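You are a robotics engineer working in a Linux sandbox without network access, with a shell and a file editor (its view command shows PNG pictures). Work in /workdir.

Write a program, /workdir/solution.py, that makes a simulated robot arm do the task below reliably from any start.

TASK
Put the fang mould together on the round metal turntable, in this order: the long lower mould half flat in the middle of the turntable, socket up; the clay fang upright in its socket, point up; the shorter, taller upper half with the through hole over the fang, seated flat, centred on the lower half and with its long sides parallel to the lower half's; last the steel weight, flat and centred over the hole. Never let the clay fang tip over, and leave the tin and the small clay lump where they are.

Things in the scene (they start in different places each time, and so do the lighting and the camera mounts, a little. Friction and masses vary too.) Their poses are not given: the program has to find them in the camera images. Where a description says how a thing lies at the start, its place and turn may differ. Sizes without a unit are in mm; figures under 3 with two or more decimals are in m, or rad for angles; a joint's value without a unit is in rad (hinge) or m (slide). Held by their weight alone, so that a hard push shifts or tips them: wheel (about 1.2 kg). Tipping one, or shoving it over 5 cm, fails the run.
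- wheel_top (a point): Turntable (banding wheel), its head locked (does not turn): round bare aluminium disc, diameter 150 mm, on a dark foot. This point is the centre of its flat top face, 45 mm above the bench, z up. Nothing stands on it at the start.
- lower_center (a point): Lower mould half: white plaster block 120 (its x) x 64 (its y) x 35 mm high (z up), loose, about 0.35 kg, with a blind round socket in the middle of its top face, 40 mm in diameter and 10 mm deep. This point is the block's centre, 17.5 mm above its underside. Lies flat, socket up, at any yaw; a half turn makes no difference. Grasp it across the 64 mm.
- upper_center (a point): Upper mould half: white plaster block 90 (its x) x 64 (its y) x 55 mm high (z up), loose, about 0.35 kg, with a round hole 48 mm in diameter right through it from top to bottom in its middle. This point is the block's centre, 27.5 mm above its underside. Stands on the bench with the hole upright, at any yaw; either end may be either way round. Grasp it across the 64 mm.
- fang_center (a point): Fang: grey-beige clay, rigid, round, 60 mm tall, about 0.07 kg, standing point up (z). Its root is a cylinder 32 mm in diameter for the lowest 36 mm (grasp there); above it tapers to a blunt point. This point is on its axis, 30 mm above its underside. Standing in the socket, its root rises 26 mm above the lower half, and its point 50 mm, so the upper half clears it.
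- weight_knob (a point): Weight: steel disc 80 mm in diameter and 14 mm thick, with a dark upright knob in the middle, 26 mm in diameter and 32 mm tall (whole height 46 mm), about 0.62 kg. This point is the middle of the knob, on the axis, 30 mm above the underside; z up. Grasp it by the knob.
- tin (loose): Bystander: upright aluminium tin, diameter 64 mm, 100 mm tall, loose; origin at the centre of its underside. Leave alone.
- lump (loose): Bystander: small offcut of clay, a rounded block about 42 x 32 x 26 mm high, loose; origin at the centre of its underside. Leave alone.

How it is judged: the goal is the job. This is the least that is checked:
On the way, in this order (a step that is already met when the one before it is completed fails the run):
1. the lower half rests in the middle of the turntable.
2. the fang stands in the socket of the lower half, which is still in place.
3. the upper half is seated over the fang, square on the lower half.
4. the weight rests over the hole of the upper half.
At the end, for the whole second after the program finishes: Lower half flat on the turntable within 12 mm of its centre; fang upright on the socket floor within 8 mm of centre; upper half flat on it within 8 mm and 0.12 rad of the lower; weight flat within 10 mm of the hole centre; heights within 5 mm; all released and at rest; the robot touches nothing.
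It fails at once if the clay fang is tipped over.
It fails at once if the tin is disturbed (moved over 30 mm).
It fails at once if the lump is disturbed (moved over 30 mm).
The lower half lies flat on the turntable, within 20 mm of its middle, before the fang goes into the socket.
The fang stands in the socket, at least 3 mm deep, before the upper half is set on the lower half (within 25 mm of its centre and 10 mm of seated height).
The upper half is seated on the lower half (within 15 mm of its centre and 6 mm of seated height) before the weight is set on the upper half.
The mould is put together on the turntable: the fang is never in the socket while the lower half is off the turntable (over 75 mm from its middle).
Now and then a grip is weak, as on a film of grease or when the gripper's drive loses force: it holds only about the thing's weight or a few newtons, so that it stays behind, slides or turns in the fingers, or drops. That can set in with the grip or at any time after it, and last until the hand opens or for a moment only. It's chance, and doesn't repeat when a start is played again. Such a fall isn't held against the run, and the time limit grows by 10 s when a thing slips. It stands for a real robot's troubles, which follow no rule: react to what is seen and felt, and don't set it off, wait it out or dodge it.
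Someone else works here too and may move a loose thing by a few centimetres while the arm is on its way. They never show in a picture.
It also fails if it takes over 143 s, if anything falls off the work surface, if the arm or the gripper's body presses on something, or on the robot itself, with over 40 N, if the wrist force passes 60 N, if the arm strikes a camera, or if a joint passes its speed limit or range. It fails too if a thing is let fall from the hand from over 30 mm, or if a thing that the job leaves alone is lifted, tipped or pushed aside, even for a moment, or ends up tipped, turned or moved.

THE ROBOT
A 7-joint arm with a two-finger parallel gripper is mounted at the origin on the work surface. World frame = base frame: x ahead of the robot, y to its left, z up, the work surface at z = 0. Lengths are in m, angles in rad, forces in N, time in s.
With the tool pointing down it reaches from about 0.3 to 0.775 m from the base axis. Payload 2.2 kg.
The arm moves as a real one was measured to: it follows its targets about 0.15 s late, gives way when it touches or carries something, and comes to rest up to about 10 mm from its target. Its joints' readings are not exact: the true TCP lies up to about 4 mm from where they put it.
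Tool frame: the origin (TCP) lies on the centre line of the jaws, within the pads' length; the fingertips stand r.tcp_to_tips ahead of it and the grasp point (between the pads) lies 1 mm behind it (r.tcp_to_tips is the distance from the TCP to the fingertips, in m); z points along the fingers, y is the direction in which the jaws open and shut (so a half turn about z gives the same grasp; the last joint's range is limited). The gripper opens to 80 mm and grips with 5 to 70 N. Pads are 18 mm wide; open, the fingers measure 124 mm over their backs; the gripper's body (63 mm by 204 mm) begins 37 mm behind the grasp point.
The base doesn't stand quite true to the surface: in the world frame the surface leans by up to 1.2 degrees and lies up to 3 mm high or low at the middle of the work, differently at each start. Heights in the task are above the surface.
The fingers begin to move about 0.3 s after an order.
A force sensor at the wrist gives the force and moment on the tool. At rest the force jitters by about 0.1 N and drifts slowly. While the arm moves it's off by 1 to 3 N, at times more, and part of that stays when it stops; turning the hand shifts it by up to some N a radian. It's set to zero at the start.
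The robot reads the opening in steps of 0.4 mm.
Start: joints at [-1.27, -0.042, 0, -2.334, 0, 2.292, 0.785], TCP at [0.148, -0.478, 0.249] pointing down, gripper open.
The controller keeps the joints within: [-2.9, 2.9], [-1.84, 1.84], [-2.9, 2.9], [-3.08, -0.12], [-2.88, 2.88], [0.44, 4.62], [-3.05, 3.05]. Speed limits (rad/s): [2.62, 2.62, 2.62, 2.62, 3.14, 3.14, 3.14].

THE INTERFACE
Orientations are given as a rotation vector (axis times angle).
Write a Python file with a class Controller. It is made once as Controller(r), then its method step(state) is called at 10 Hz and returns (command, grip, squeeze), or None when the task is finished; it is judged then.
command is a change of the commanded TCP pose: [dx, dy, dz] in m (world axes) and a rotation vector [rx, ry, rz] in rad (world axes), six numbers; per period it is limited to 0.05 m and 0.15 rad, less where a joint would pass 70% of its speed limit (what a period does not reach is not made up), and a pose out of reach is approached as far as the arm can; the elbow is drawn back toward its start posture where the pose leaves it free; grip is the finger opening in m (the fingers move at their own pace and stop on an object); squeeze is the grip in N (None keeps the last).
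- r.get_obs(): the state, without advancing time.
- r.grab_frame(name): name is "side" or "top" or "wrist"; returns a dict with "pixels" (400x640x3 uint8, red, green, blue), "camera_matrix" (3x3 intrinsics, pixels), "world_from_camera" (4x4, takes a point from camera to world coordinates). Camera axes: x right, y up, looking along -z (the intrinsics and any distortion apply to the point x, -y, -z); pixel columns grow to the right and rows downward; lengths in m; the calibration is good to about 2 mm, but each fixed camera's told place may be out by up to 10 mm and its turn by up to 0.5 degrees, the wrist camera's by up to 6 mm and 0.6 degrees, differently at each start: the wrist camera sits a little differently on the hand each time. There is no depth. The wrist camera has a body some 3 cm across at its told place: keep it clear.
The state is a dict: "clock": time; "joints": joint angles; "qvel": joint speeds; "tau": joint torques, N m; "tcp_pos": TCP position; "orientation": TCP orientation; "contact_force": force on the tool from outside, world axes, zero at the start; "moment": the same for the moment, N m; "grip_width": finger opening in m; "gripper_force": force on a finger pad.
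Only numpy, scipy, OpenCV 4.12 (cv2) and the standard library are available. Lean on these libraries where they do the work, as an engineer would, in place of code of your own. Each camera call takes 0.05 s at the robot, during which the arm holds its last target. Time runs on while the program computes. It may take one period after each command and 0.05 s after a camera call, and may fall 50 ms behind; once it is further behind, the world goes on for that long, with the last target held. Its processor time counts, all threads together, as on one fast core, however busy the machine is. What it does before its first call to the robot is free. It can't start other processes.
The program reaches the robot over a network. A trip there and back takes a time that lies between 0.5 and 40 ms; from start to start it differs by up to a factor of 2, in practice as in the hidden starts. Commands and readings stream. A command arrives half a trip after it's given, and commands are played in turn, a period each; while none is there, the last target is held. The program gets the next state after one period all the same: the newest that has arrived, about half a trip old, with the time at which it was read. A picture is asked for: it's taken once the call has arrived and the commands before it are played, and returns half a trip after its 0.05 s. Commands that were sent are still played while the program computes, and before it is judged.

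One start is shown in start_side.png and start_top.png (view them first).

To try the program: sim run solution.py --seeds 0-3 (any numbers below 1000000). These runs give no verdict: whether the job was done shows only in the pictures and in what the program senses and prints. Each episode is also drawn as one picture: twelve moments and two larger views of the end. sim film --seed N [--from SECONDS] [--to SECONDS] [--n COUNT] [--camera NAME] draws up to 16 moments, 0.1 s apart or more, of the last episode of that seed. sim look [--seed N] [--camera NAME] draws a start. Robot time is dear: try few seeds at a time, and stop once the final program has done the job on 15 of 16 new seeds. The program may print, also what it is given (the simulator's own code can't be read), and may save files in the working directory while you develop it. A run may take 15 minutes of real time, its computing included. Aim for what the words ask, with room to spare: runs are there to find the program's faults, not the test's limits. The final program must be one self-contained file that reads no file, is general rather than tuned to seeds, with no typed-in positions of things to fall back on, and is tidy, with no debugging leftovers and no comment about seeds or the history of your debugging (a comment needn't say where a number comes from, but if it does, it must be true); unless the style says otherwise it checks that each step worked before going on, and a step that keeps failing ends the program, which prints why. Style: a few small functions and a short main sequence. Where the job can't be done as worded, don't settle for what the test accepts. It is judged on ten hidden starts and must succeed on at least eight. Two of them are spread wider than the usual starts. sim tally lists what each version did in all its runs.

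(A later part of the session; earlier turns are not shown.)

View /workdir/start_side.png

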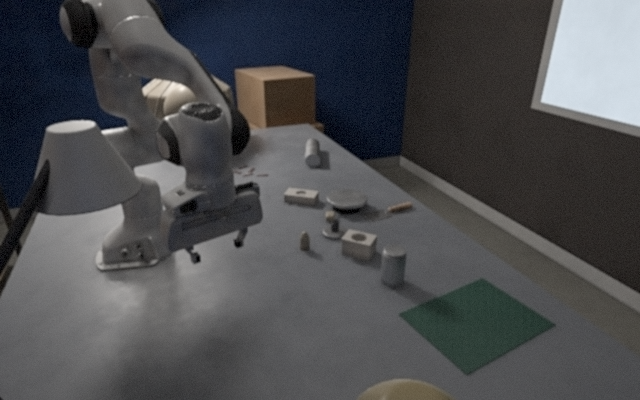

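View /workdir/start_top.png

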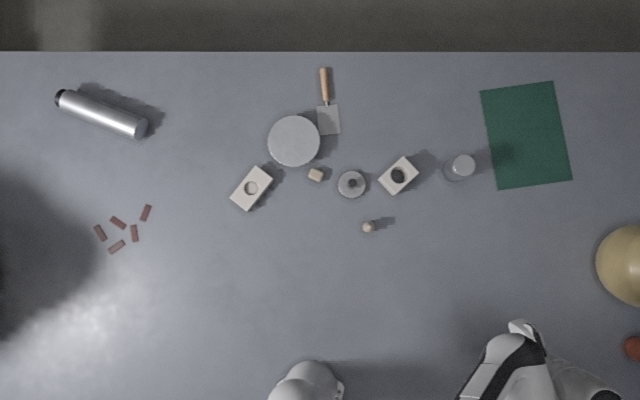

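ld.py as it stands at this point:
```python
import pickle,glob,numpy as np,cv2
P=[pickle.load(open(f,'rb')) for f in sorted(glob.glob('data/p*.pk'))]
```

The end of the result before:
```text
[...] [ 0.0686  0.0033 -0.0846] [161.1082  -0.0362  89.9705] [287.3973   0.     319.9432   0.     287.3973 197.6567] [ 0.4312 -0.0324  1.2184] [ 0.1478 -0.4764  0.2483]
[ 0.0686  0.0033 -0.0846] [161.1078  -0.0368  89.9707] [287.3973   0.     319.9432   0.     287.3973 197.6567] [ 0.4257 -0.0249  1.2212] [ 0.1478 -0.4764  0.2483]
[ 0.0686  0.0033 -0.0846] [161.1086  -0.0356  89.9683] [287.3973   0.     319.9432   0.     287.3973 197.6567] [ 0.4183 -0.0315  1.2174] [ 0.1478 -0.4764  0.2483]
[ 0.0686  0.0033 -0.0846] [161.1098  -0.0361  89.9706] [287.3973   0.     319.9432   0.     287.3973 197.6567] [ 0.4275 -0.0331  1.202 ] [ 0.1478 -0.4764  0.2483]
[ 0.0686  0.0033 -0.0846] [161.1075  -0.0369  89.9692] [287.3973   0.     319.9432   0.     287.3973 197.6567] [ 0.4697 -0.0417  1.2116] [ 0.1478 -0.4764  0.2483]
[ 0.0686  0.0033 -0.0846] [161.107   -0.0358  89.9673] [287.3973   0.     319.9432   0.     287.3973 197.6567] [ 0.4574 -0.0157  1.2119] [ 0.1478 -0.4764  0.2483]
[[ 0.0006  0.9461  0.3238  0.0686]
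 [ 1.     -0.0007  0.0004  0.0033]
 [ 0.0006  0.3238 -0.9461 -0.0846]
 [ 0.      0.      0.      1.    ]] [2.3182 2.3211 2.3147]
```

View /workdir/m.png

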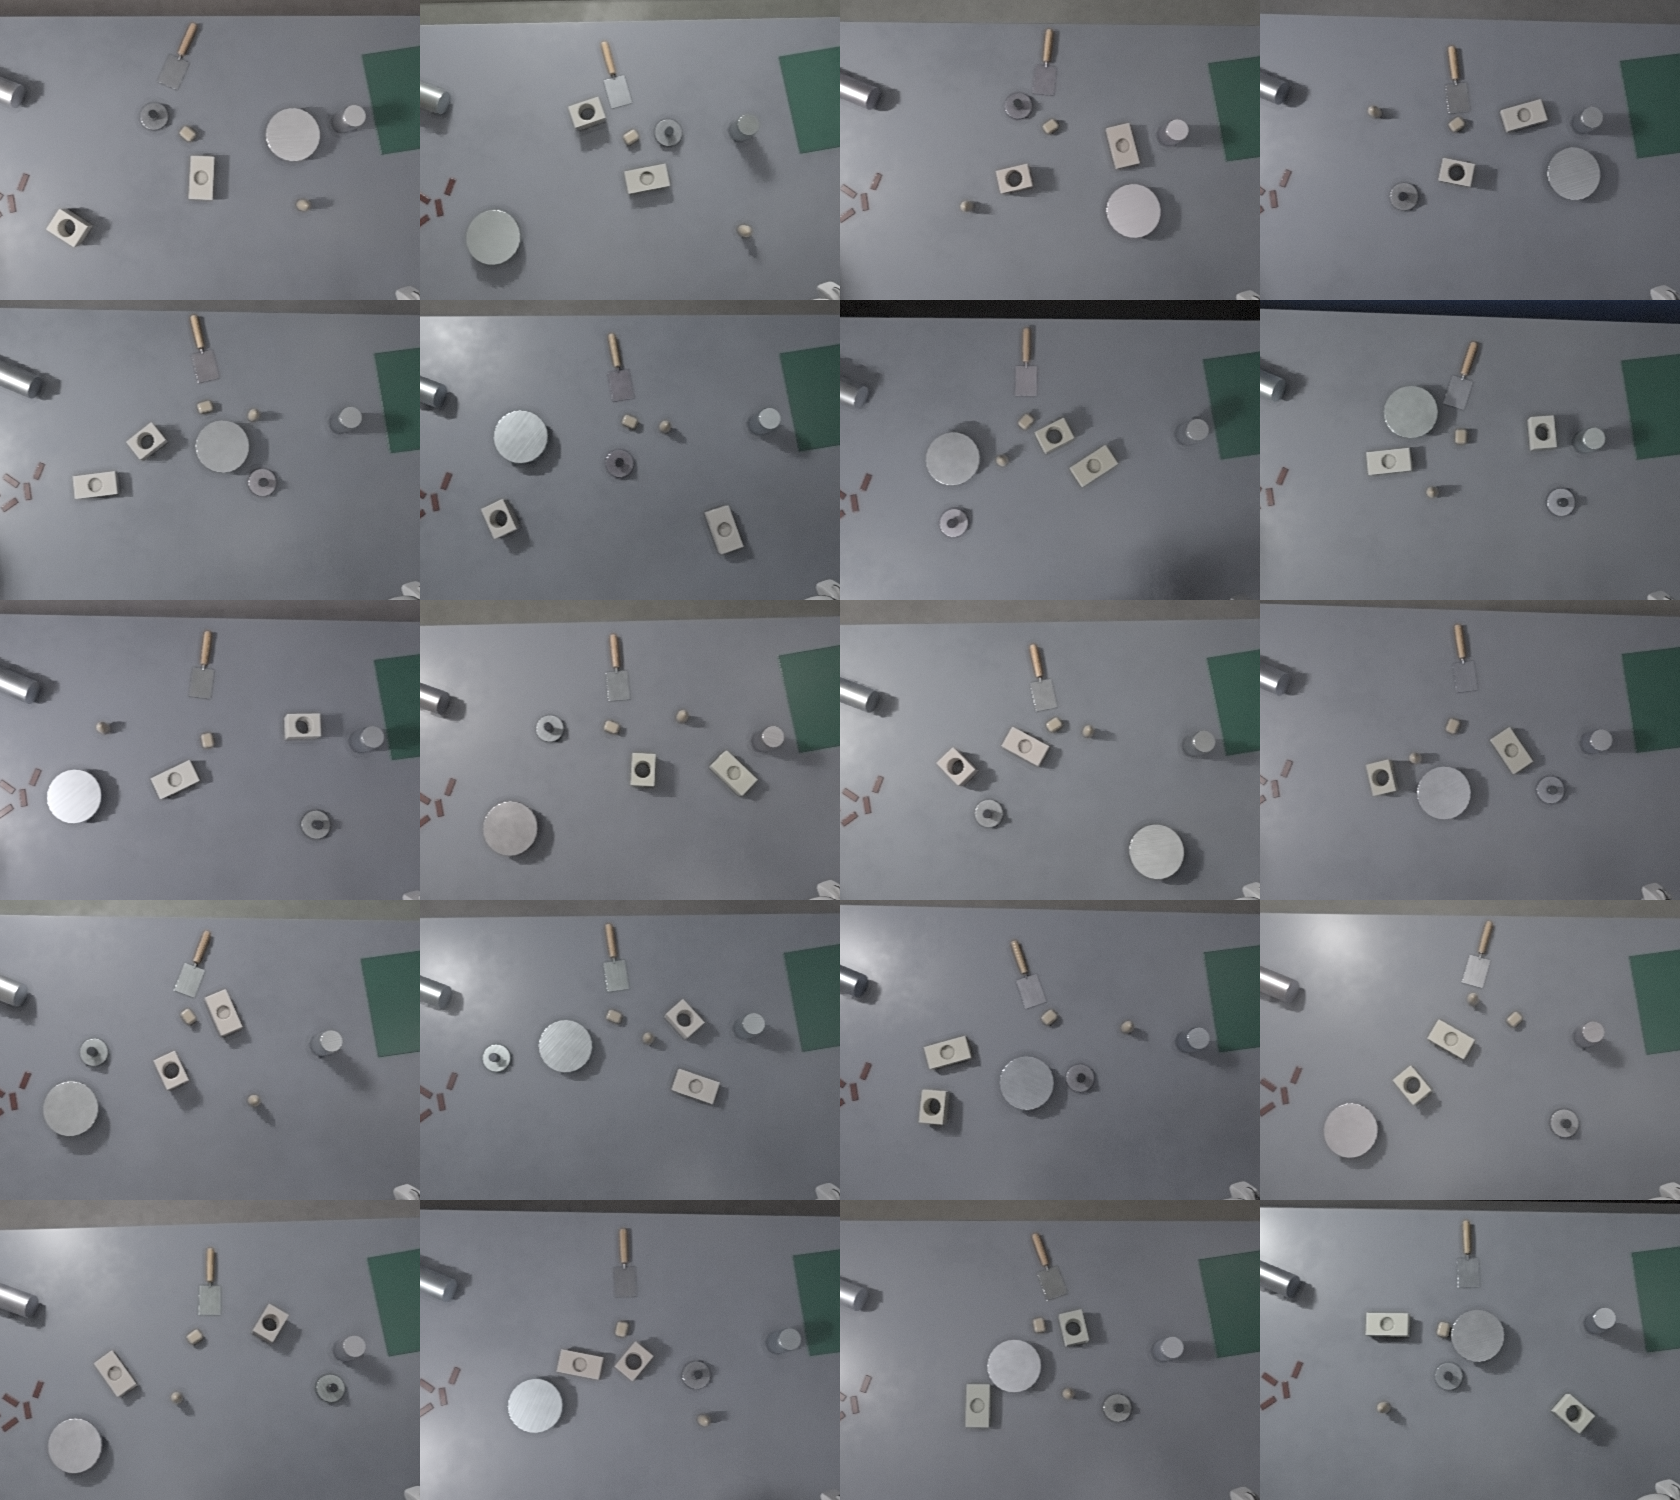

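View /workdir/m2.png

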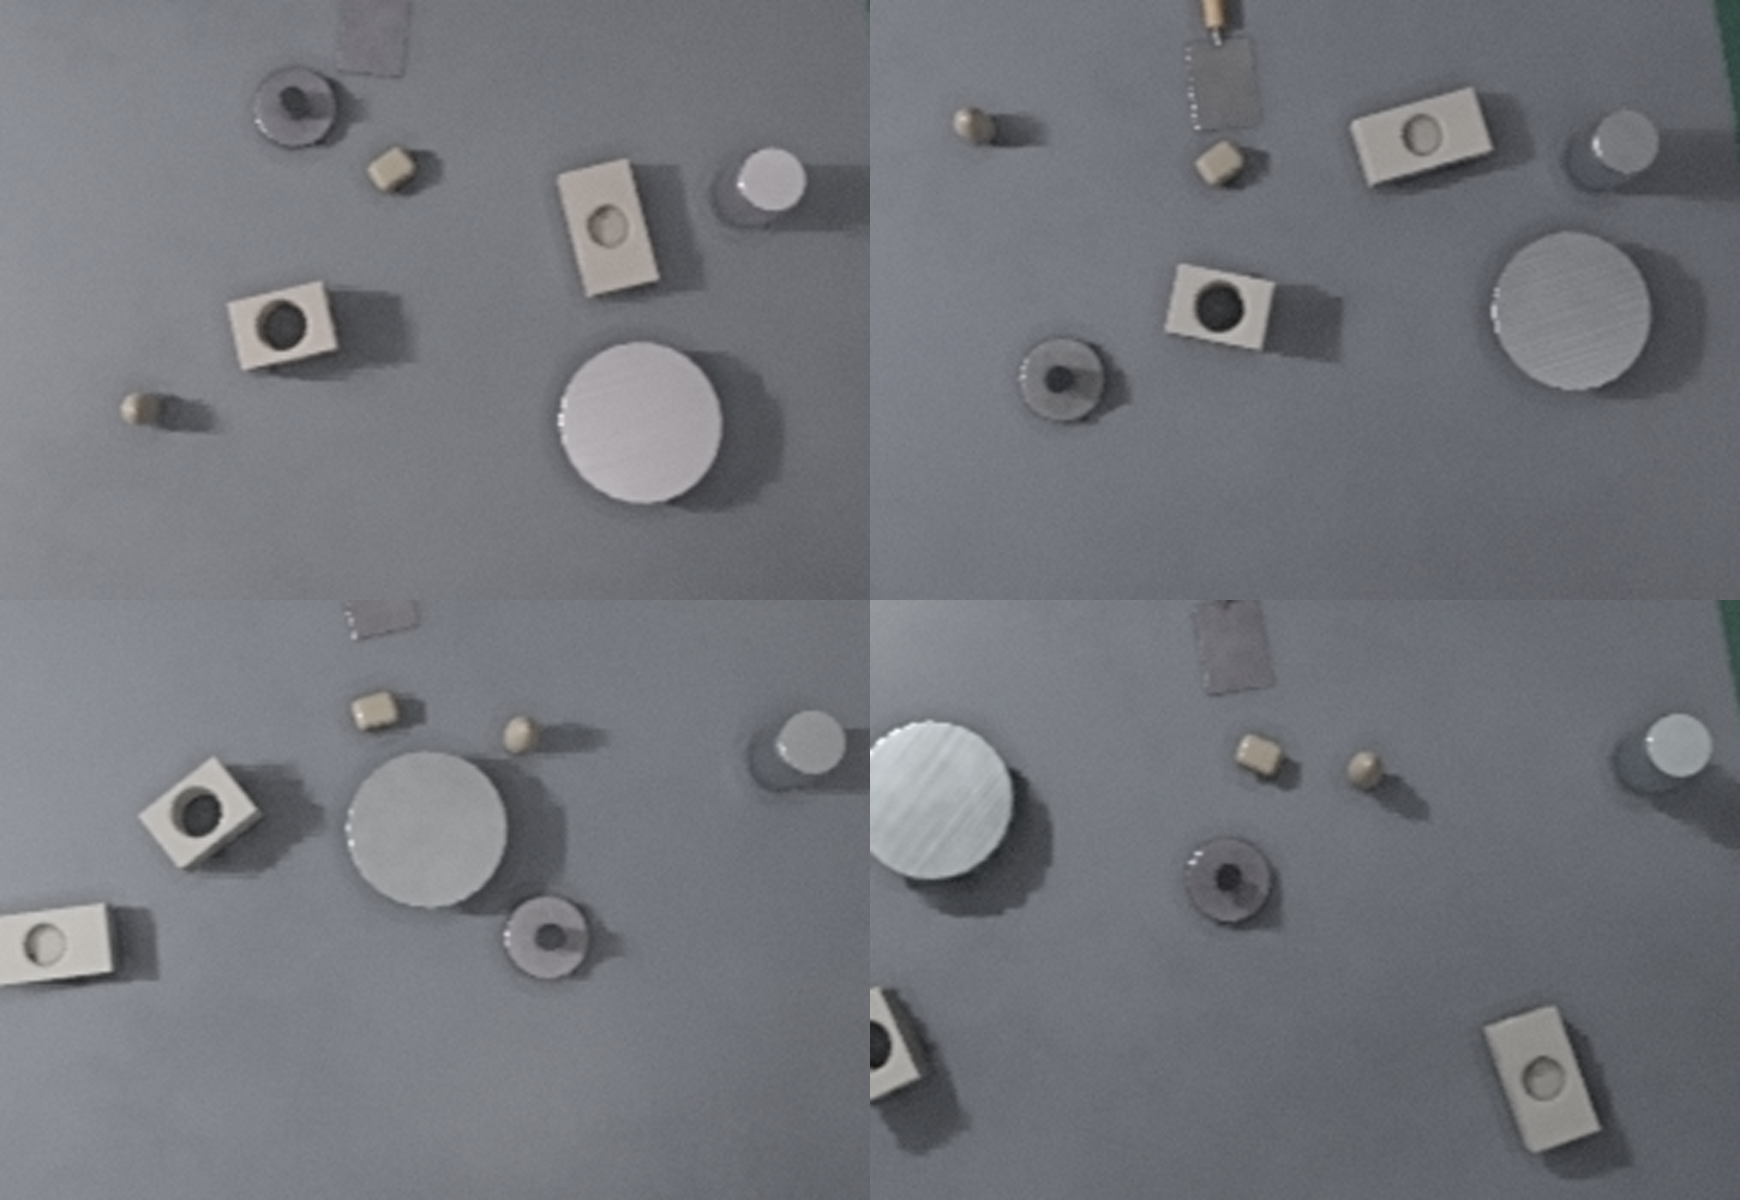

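```bash
cd /workdir; python3 -c "
from ld import *
from scipy.spatial.transform import Rotation as R
rows=[]
for F in P[:4]:
    T=np.eye(4);T[:3,:3]=R.from_rotvec(F['st']['orientation']).as_matrix();T[:3,3]=F['st']['tcp_pos']
    X=np.linalg.inv(F['wrist']['world_from_camera'])@T;K=F['wrist']['camera_matrix']
    im=cv2.resize((255*(F['wrist']['pixels'][...,::-1]/255)**.6).astype('u1'),None,fx=5,fy=5,interpolation=cv2.INTER_CUBIC)
    for s in (-1,1):
      for x in (-.009,.009):
        for z in (.008,-.01):
            p=(X@[x,s*.04025,z,1])[:3]*[1,-1,-1];u=K@p/p[2]
            cv2.circle(im,tuple(((u[:2]+.5)*5).astype(int)),3,(0,0,255),-1)
    rows.append(np.hstack([im[270*5:,70*5:240*5],im[270*5:,400*5:570*5]]))
cv2.imwrite('m.png',np.vstack(rows[:3]))
"
```

View /workdir/m.png

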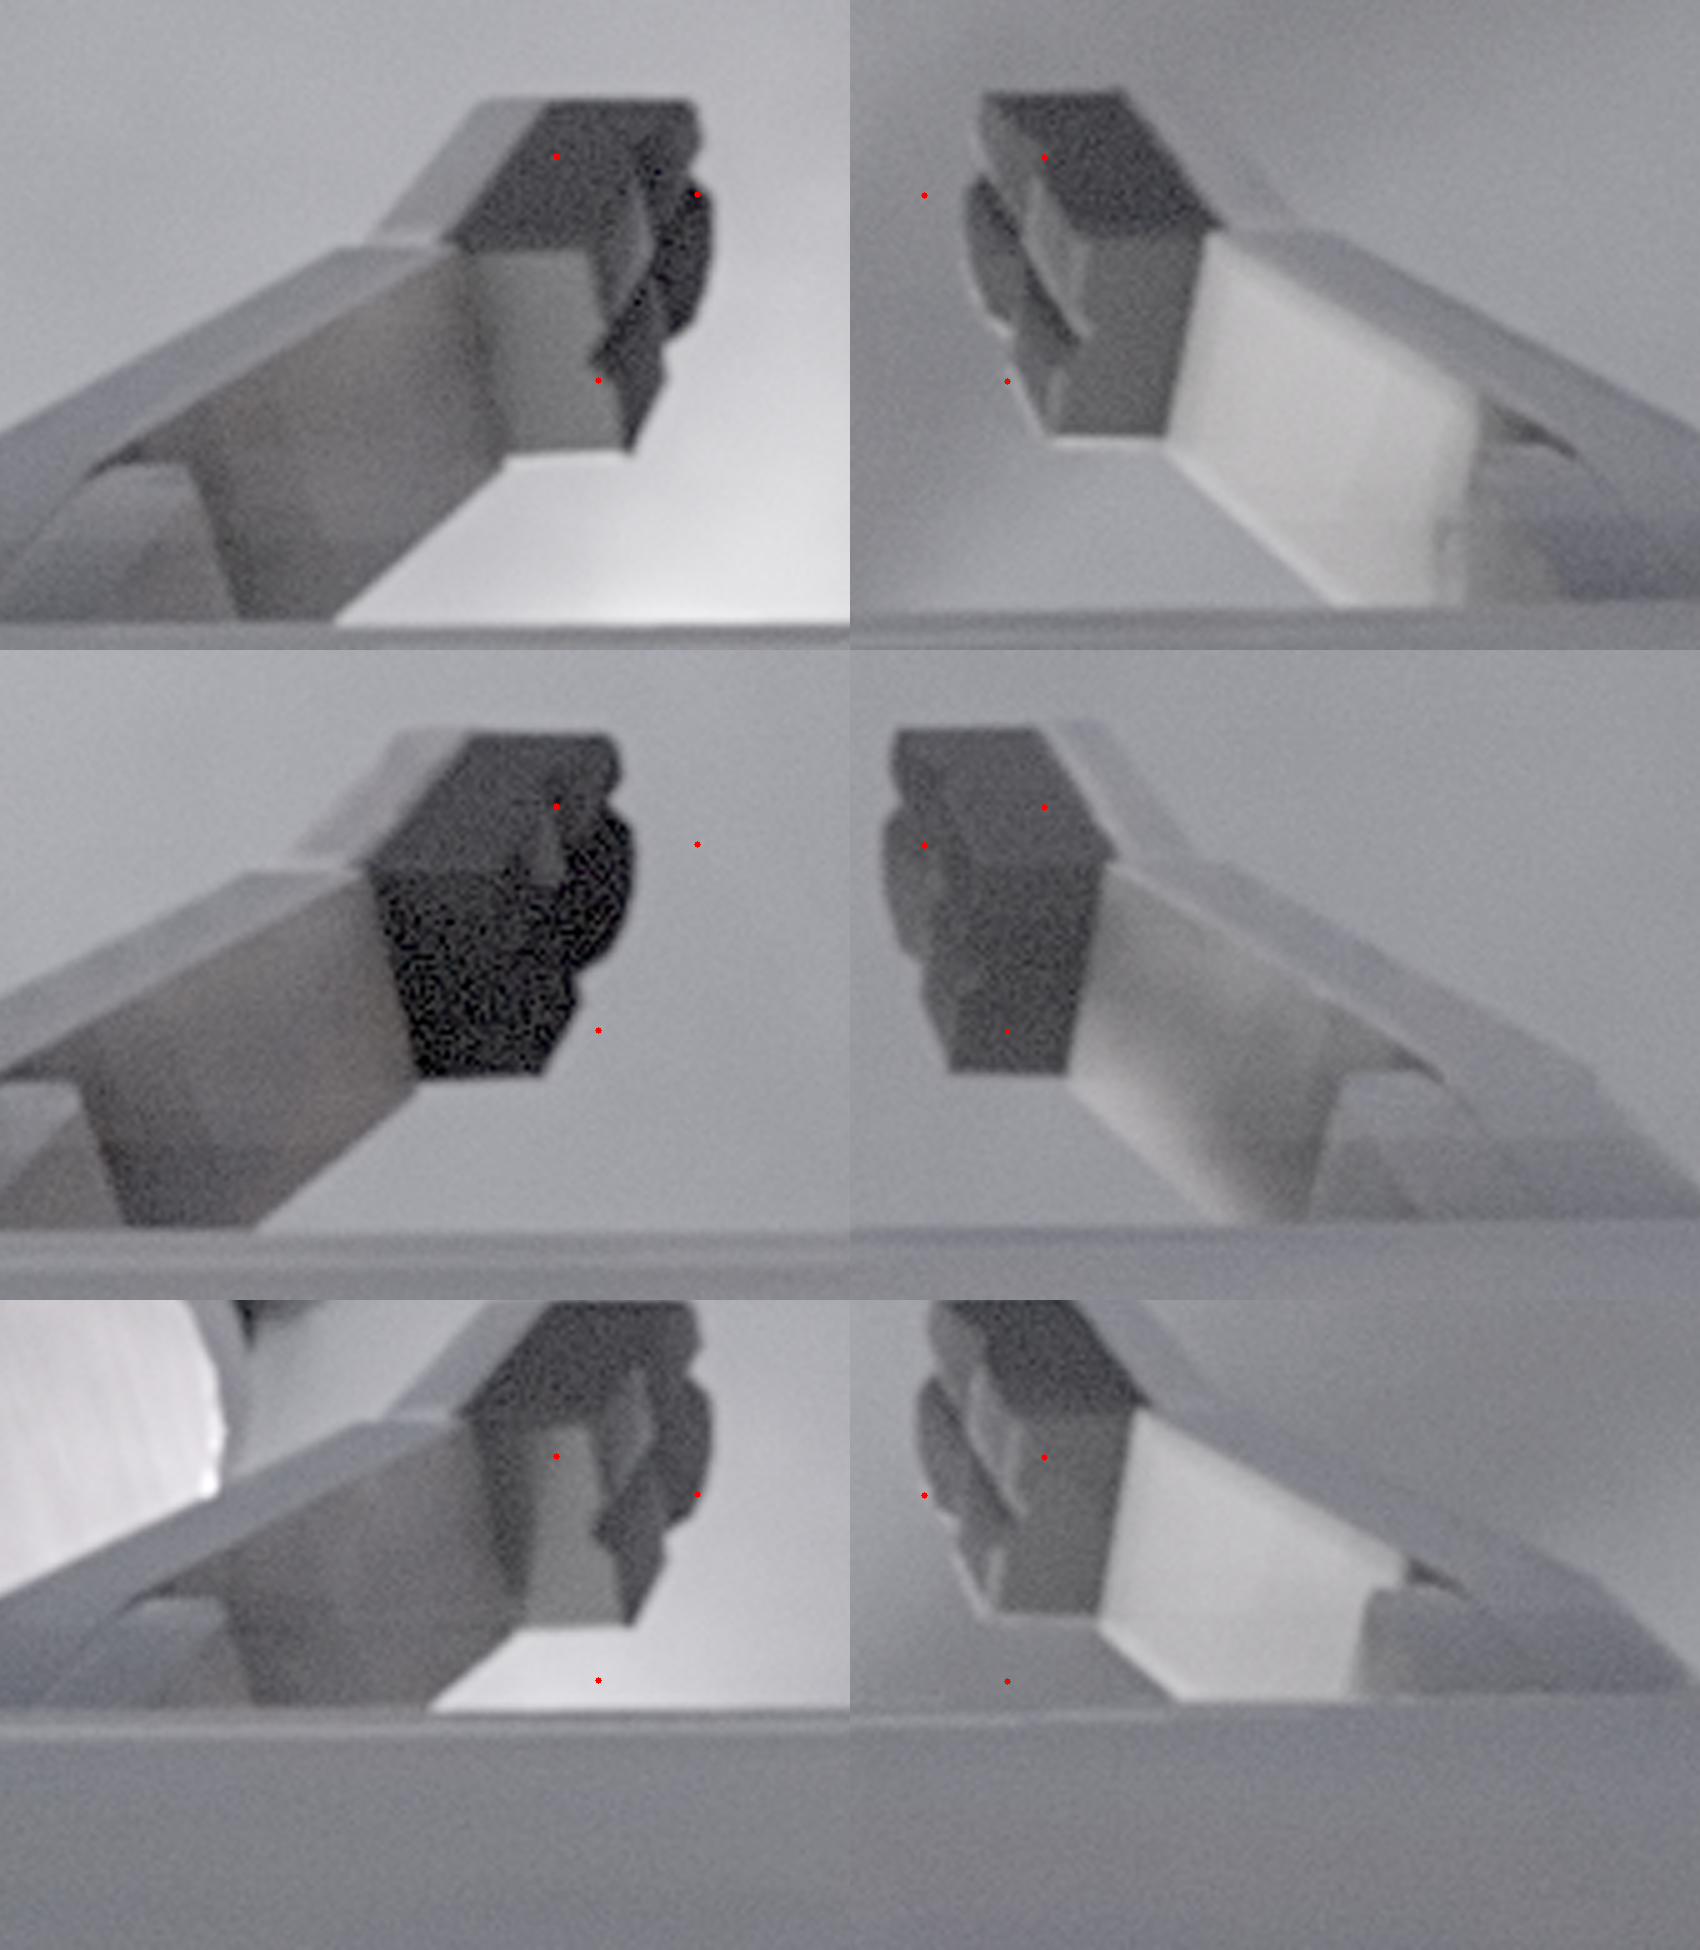

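```bash
cd /workdir; python3 -c "
from ld import *
I=[]
for F in P:
    p=cv2.GaussianBlur(F['top']['pixels'].astype('f4'),(0,0),.8)
    w=(p[...,0]-p[...,2])/(p.sum(2)/3+10)
    I.append(np.clip(100+w*500,0,255)[40:340,110:530])
cv2.imwrite('m.png',np.vstack([np.hstack(I[i:i+4]) for i in range(0,20,4)]))
I=[cv2.resize(F['side']['pixels'][150:320,220:480,::-1],None,fx=1.7,fy=1.7,interpolation=cv2.INTER_CUBIC) for F in P]
cv2.imwrite('m2.png',np.vstack([np.hstack(I[i:i+4]) for i in range(0,20,4)]))
"
```

View /workdir/m.png

View /workdir/m2.png

```text
[ WARN:0@0.135] global loadsave.cpp:1063 imwrite_ Unsupported depth image for selected encoder is fallbacked to CV_8U.
```

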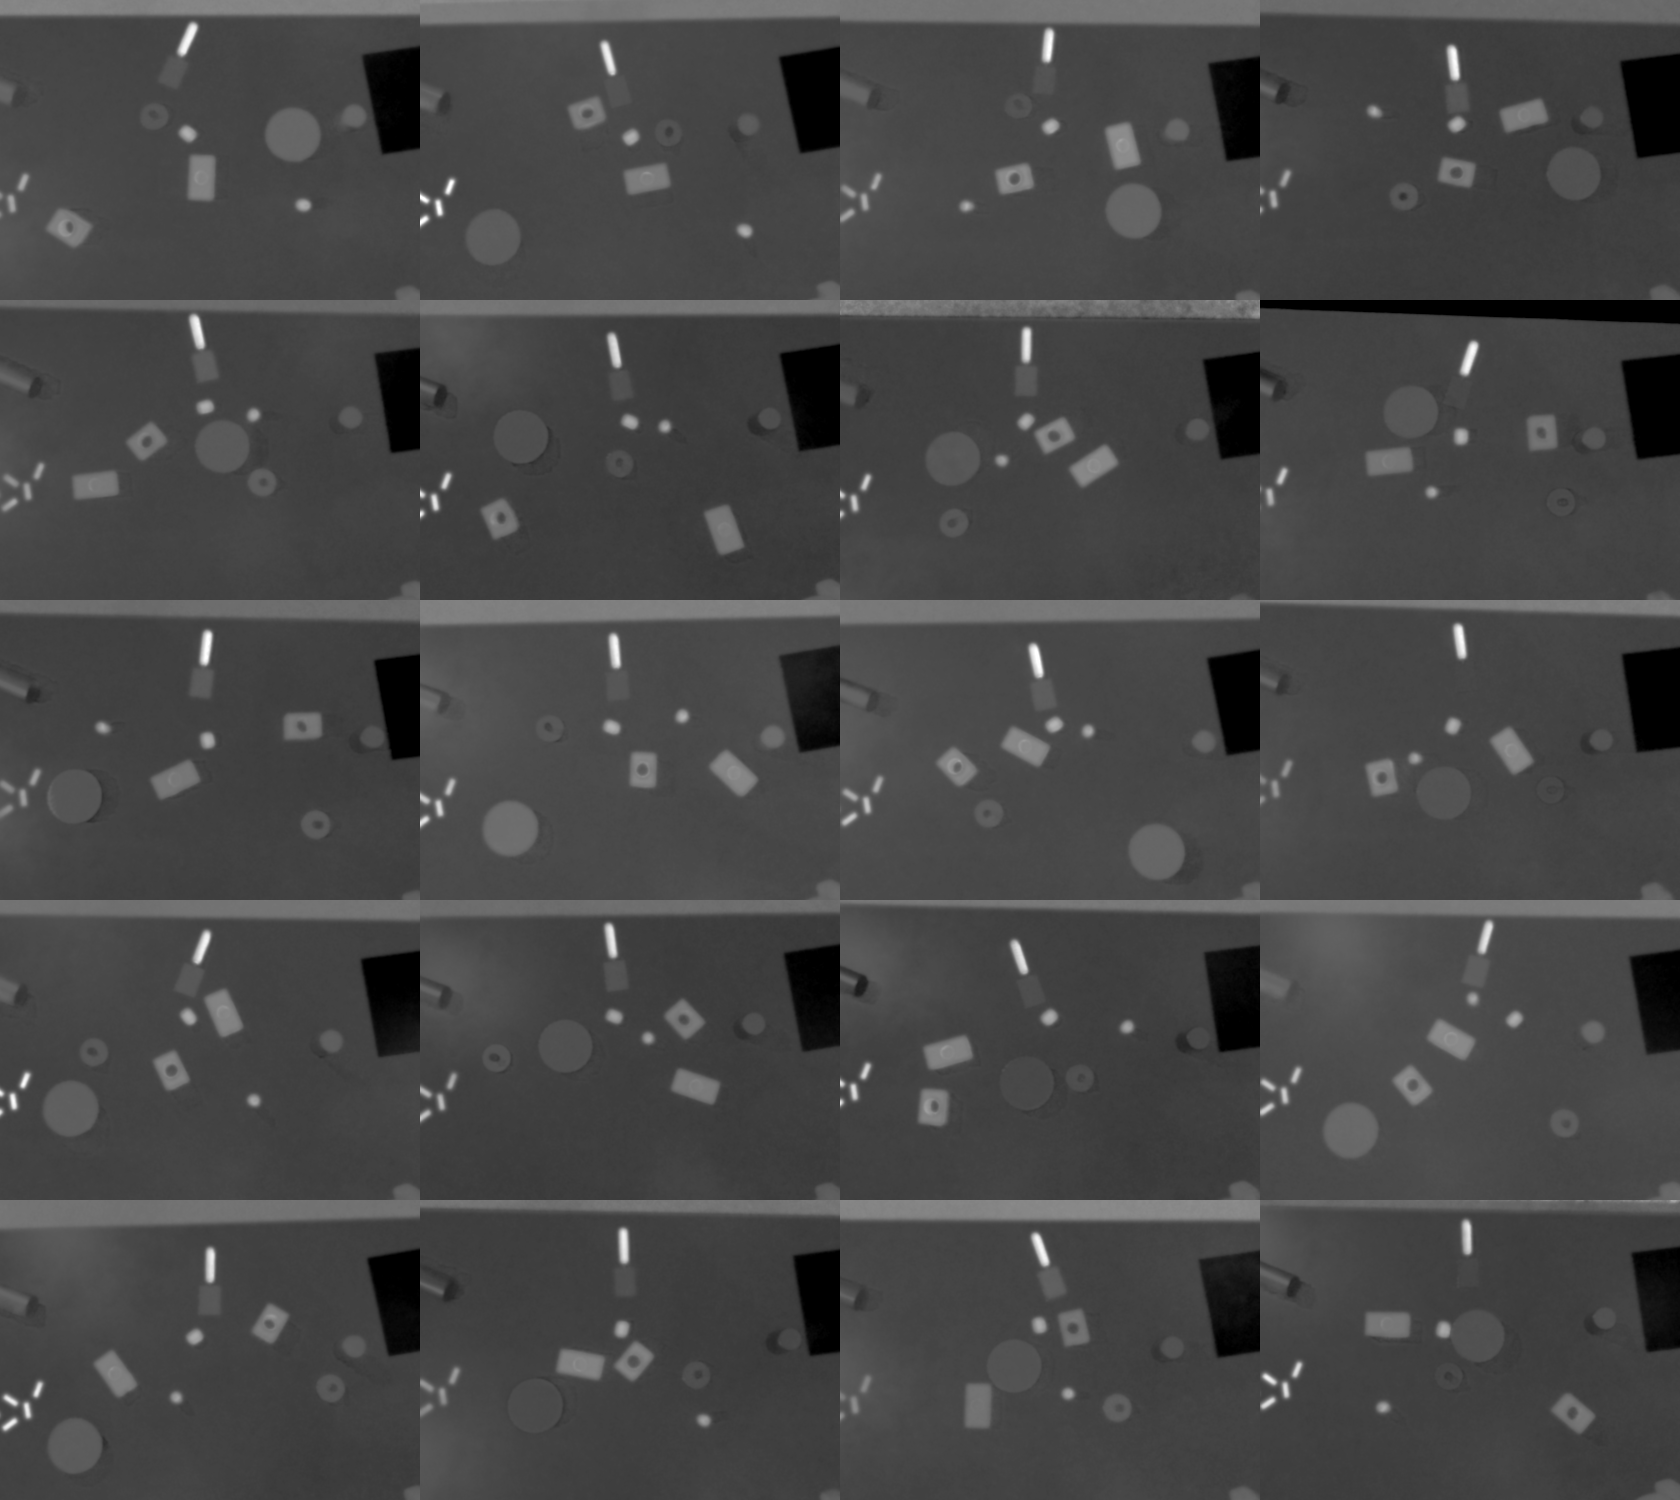

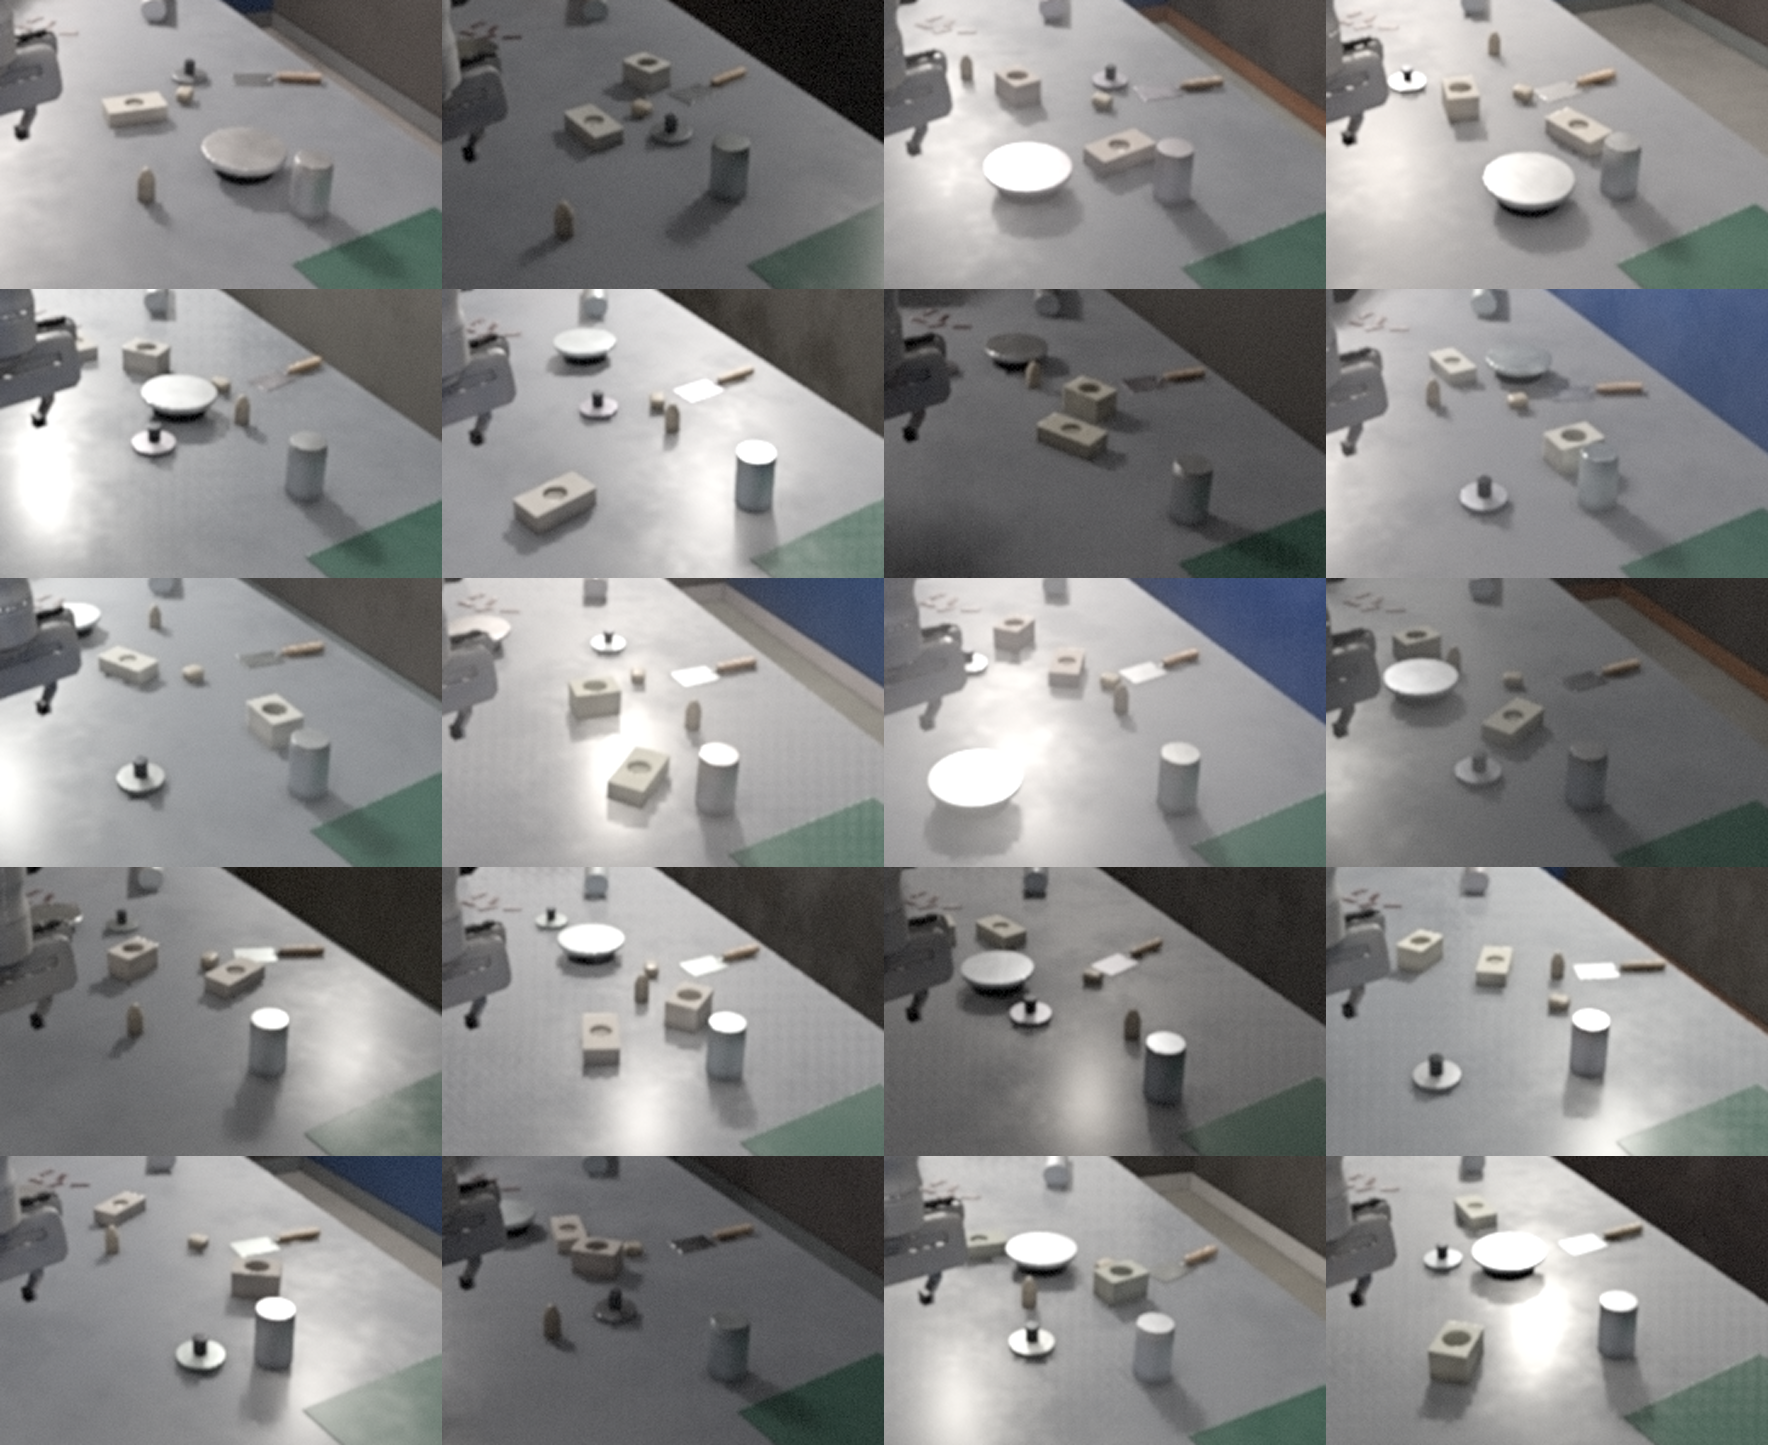

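```bash
cd /workdir; cat > vis.py <<'E'
import cv2
import numpy as np
from scipy.optimize import least_squares
from scipy.spatial.transform import Rotation

cv2.setNumThreads(1)

# ---------------------------------------------------------------- shapes


def pose(position=(0, 0, 0), yaw=0.0):
    """The 4x4 pose of an upright thing."""
    matrix = np.eye(4)
    matrix[:2, :2] = [[np.cos(yaw), -np.sin(yaw)], [np.sin(yaw), np.cos(yaw)]]
    matrix[:3, 3] = position
    return matrix


def apply(matrix, points):
    return np.asarray(points) @ matrix[:3, :3].T + matrix[:3, 3]


def yaw_of(matrix):
    return np.arctan2(matrix[1, 0], matrix[0, 0])


def ring(radius, z):
    angle = np.linspace(0, 2 * np.pi, 40, endpoint=False)
    return np.c_[radius * np.cos(angle), radius * np.sin(angle), np.full(40, z)] / 1000


def rect(length, width, z):
    return np.array([[x * length / 2, y * width / 2, z] for x, y in ((1, 1), (-1, 1), (-1, -1), (1, -1))]) / 1000


FANG_PROFILE = ((16, 0), (16, 36), (13, 45), (8, 54), (3, 60))
SHAPES = {
    "wheel": ([np.vstack([ring(75, 45), ring(75, 44)])], []),
    "lower": ([np.vstack([rect(120, 64, 0), rect(120, 64, 35)])], [rect(120, 64, 35), ring(20, 35)]),
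    "upper": ([np.vstack([rect(90, 64, 0), rect(90, 64, 55)])], [rect(90, 64, 55), ring(24, 55)]),
    "fang": ([np.vstack([ring(*p) for p in FANG_PROFILE])], []),
    "weight": ([np.vstack([ring(40, 0), ring(40, 14)]), np.vstack([ring(13, 14), ring(13, 46)])], [ring(40, 14)]),
    "tin": ([np.vstack([ring(32, 0), ring(32, 100)])], [ring(32, 100)]),
    "lump": ([np.vstack([rect(40, 30, 4), rect(40, 30, 22)])], []),
}
CLAY = ("fang", "lump")


class View:
    def __init__(self, frame):
        rgb = cv2.GaussianBlur(frame["pixels"].astype(np.float32), (0, 0), 0.7)
        grey, warmth = rgb.mean(axis=2), rgb[..., 0] - rgb[..., 2]
        level = np.median(grey[::8, ::8])
        warmth -= np.median((warmth / (grey + 1))[::8, ::8]) * grey
        self.image = np.dstack([grey, 3 * warmth]) / level
        self.tint = warmth / (grey + 10)
        self.intrinsics, self.camera = frame["camera_matrix"], frame["world_from_camera"]
        self.clear = np.ones(grey.shape, np.uint8)

    def project(self, points):
        p = ((points - self.camera[:3, 3]) @ self.camera[:3, :3] * [1, -1, -1]) @ self.intrinsics.T
        return p[..., :2] / np.maximum(p[..., 2:], 1e-3)

    def sample(self, image, pixels):
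        return cv2.remap(image, pixels.astype(np.float32), None, cv2.INTER_LINEAR)

    def channels(self, name):
        return self.image * np.float32([0.1, 1]) if name in CLAY else self.image

    def outline(self, name, at):
        """Short pieces of the edges seen of a thing at a pose: their ends, in the thing's frame."""
        solids, rims = SHAPES[name]
        loops = [s[cv2.convexHull(self.project(apply(at, s)).astype(np.float32), returnPoints=False)[:, 0]] for s in solids]
        pieces = []
        for loop in loops + rims:
            for a, b in zip(loop, np.roll(loop, 1, axis=0)):
                cuts = np.linspace(a, b, int(np.linalg.norm(b - a) / 0.004) + 2)
                pieces.append(np.stack([cuts[:-1], cuts[1:]], axis=1))
        return np.vstack(pieces)


def search(view, name, guess, reach, turns=(0,)):
    """Slide a thing's outline over the picture, redrawn as a plan. Returns the best score and pose."""
    eye = view.camera[:3, 3]
    height = guess[2, 3] + 0.03
    cell = max(0.0015, (eye[2] - height) / view.intrinsics[0, 0] * 0.8)
    stencils = []
    for turn in turns:
        at = guess @ pose(yaw=turn)
        ends = apply(at, view.outline(name, at))
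        stencils.append((eye + (ends - eye) * (height - eye[2]) / (ends[..., 2:] - eye[2]) - guess[:3, 3])[..., :2] / cell)
    half, slide = int(max(np.abs(s).max() for s in stencils)) + 2, int(reach / cell)
    x, y = np.meshgrid(*[np.arange(-half - slide, half + slide + 1) * cell] * 2)
    pixels = view.project(np.dstack([x + guess[0, 3], y + guess[1, 3], np.full_like(x, height)]))
    plan = cv2.GaussianBlur(view.sample(view.channels(name), pixels), (0, 0), 0.7)
    gradient = (cv2.Sobel(plan, -1, 1, 0) + 1j * cv2.Sobel(plan, -1, 0, 1)) / 8
    field = (gradient ** 2).sum(axis=2) / ((np.abs(gradient) ** 2).sum(axis=2) + 0.02 ** 2)
    field *= cv2.erode(view.sample(view.clear, pixels), np.ones((5, 5)))
    field = np.dstack([field.real, field.imag]).astype(np.float32)
    best = (-1, guess)
    for turn, ends in zip(turns, stencils):
        along = (ends[:, 1] - ends[:, 0]) @ [1, 1j]
        column, row = np.round(ends.mean(axis=1) + half).astype(int).T
        template = np.zeros((2 * half + 1, 2 * half + 1), np.complex64)
        np.add.at(template, (row, column), -along ** 2 / (np.abs(along) + 1e-9) / np.abs(along).sum())
        scores = cv2.matchTemplate(field, np.dstack([template.real, template.imag]), cv2.TM_CCORR)
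        _, score, _, spot = cv2.minMaxLoc(scores)
        if score > best[0]:
            best = score, pose([*(np.array(spot) - slide) * cell, 0]) @ guess @ pose(yaw=turn)
    return best
E
cat > t1.py <<'E'
from ld import *
from vis import *
import time
def draw(im,v,name,at,s,col=(0,0,255),off=(0,0)):
    for e in (v.project(apply(at,v.outline(name,at)))+.5-off)*s:
        cv2.circle(im,tuple(np.round(e.mean(0)*4).astype(int)),2,col,-1,cv2.LINE_AA,2)
if __name__=='__main__':
  I=[]
  for F in P:
    v=View(F['top']);im=cv2.resize(F['top']['pixels'][40:340,110:530,::-1],None,fx=1,fy=1)
    t=time.time();out=''
    for n in SHAPES:
        turns=np.arange(0,np.pi,np.pi/24) if n in('lower','upper') else np.arange(0,np.pi,np.pi/8) if n=='lump' else (0,)
        c=sorted([search(v,n,pose([x,y,0]),.1,turns) for x in (.33,.53,.73) for y in (-.4,-.2,0,.2,.4)],key=lambda a:-a[0])
        sec=next(s for s,p in c if np.linalg.norm(p[:3,3]-c[0][1][:3,3])>.02)
        out+=f' {n} {c[0][0]:.2f}/{sec:.2f}'
        draw(im,v,n,c[0][1],1,{'fang':(0,255,0),'lump':(255,0,0)}.get(n,(0,0,255)),(110,40))
    print(out,round(time.time()-t,2));I.append(im)
  cv2.imwrite('m.png',np.vstack([np.hstack(I[i:i+4]) for i in range(0,20,4)]))
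E
python3 t1.py
```

View /workdir/m.png

```text
 wheel 0.96/0.40 lower 0.88/0.61 upper 0.84/0.61 fang 0.93/0.88 weight 0.71/0.66 tin 0.69/0.57 lump 0.72/0.58 2.14
 wheel 0.94/0.39 lower 0.90/0.62 upper 0.83/0.63 fang 0.94/0.82 weight 0.77/0.58 tin 0.61/0.60 lump 0.67/0.57 2.17
 wheel 0.97/0.44 lower 0.90/0.61 upper 0.92/0.59 fang 0.88/0.86 weight 0.65/0.63 tin 0.76/0.70 lump 0.72/0.57 2.2
 wheel 0.94/0.29 lower 0.90/0.63 upper 0.90/0.58 fang 0.86/0.80 weight 0.77/0.61 tin 0.74/0.64 lump 0.73/0.57 2.17
 wheel 0.94/0.44 lower 0.88/0.58 upper 0.91/0.63 fang 0.91/0.73 weight 0.86/0.61 tin 0.71/0.68 lump 0.72/0.58 2.21
 wheel 0.96/0.32 lower 0.89/0.51 upper 0.85/0.60 fang 0.91/0.75 weight 0.66/0.61 tin 0.61/0.57 lump 0.74/0.64 2.29
 wheel 0.95/0.31 lower 0.87/0.62 upper 0.90/0.60 fang 0.92/0.78 weight 0.90/0.60 tin 0.74/0.67 lump 0.76/0.56 2.3
 wheel 0.93/0.46 lower 0.91/0.54 upper 0.86/0.61 fang 0.92/0.70 weight 0.89/0.57 tin 0.68/0.60 lump 0.73/0.59 2.3
 wheel 0.98/0.45 lower 0.90/0.65 upper 0.82/0.59 fang 0.91/0.91 weight 0.86/0.61 tin 0.65/0.59 lump 0.66/0.59 2.3
 wheel 0.92/0.52 lower 0.90/0.62 upper 0.92/0.56 fang 0.92/0.82 weight 0.85/0.60 tin 0.79/0.74 lump 0.73/0.54 2.18
 wheel 0.96/0.33 lower 0.92/0.64 upper 0.90/0.60 fang 0.91/0.74 weight 0.88/0.66 tin 0.70/0.70 lump 0.69/0.59 2.19
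 wheel 0.95/0.39 lower 0.90/0.60 upper 0.90/0.58 fang 0.91/0.82 weight 0.83/0.61 tin 0.71/0.70 lump 0.71/0.58 2.19
 wheel 0.94/0.27 lower 0.88/0.63 upper 0.91/0.62 fang 0.92/0.85 weight 0.90/0.61 tin 0.81/0.76 lump 0.72/0.55 2.18
 wheel 0.96/0.34 lower 0.90/0.57 upper 0.88/0.60 fang 0.93/0.77 weight 0.95/0.62 tin 0.65/0.60 lump 0.75/0.61 2.18
 wheel 0.89/0.46 lower 0.90/0.62 upper 0.88/0.60 fang 0.94/0.79 weight 0.79/0.61 tin 0.75/0.68 lump 0.74/0.62 2.21
 wheel 0.95/0.47 lower 0.92/0.66 upper 0.87/0.61 fang 0.92/0.88 weight 0.90/0.64 tin 0.77/0.72 lump 0.73/0.58 2.11
 wheel 0.95/0.30 lower 0.88/0.62 upper 0.87/0.58 fang 0.92/0.68 weight 0.86/0.64 tin 0.79/0.75 lump 0.66/0.60 2.15
 wheel 0.98/0.36 lower 0.87/0.61 upper 0.92/0.62 fang 0.93/0.83 weight 0.66/0.59 tin 0.76/0.63 lump 0.67/0.53 2.13
 wheel 0.97/0.36 lower 0.91/0.61 upper 0.84/0.56 fang 0.95/0.92 weight 0.83/0.59 tin 0.77/0.71 lump 0.67/0.56 2.11
 wheel 0.88/0.35 lower 0.92/0.64 upper 0.84/0.63 fang 0.91/0.87 weight 0.78/0.62 tin 0.71/0.66 lump 0.66/0.59 2.13
```

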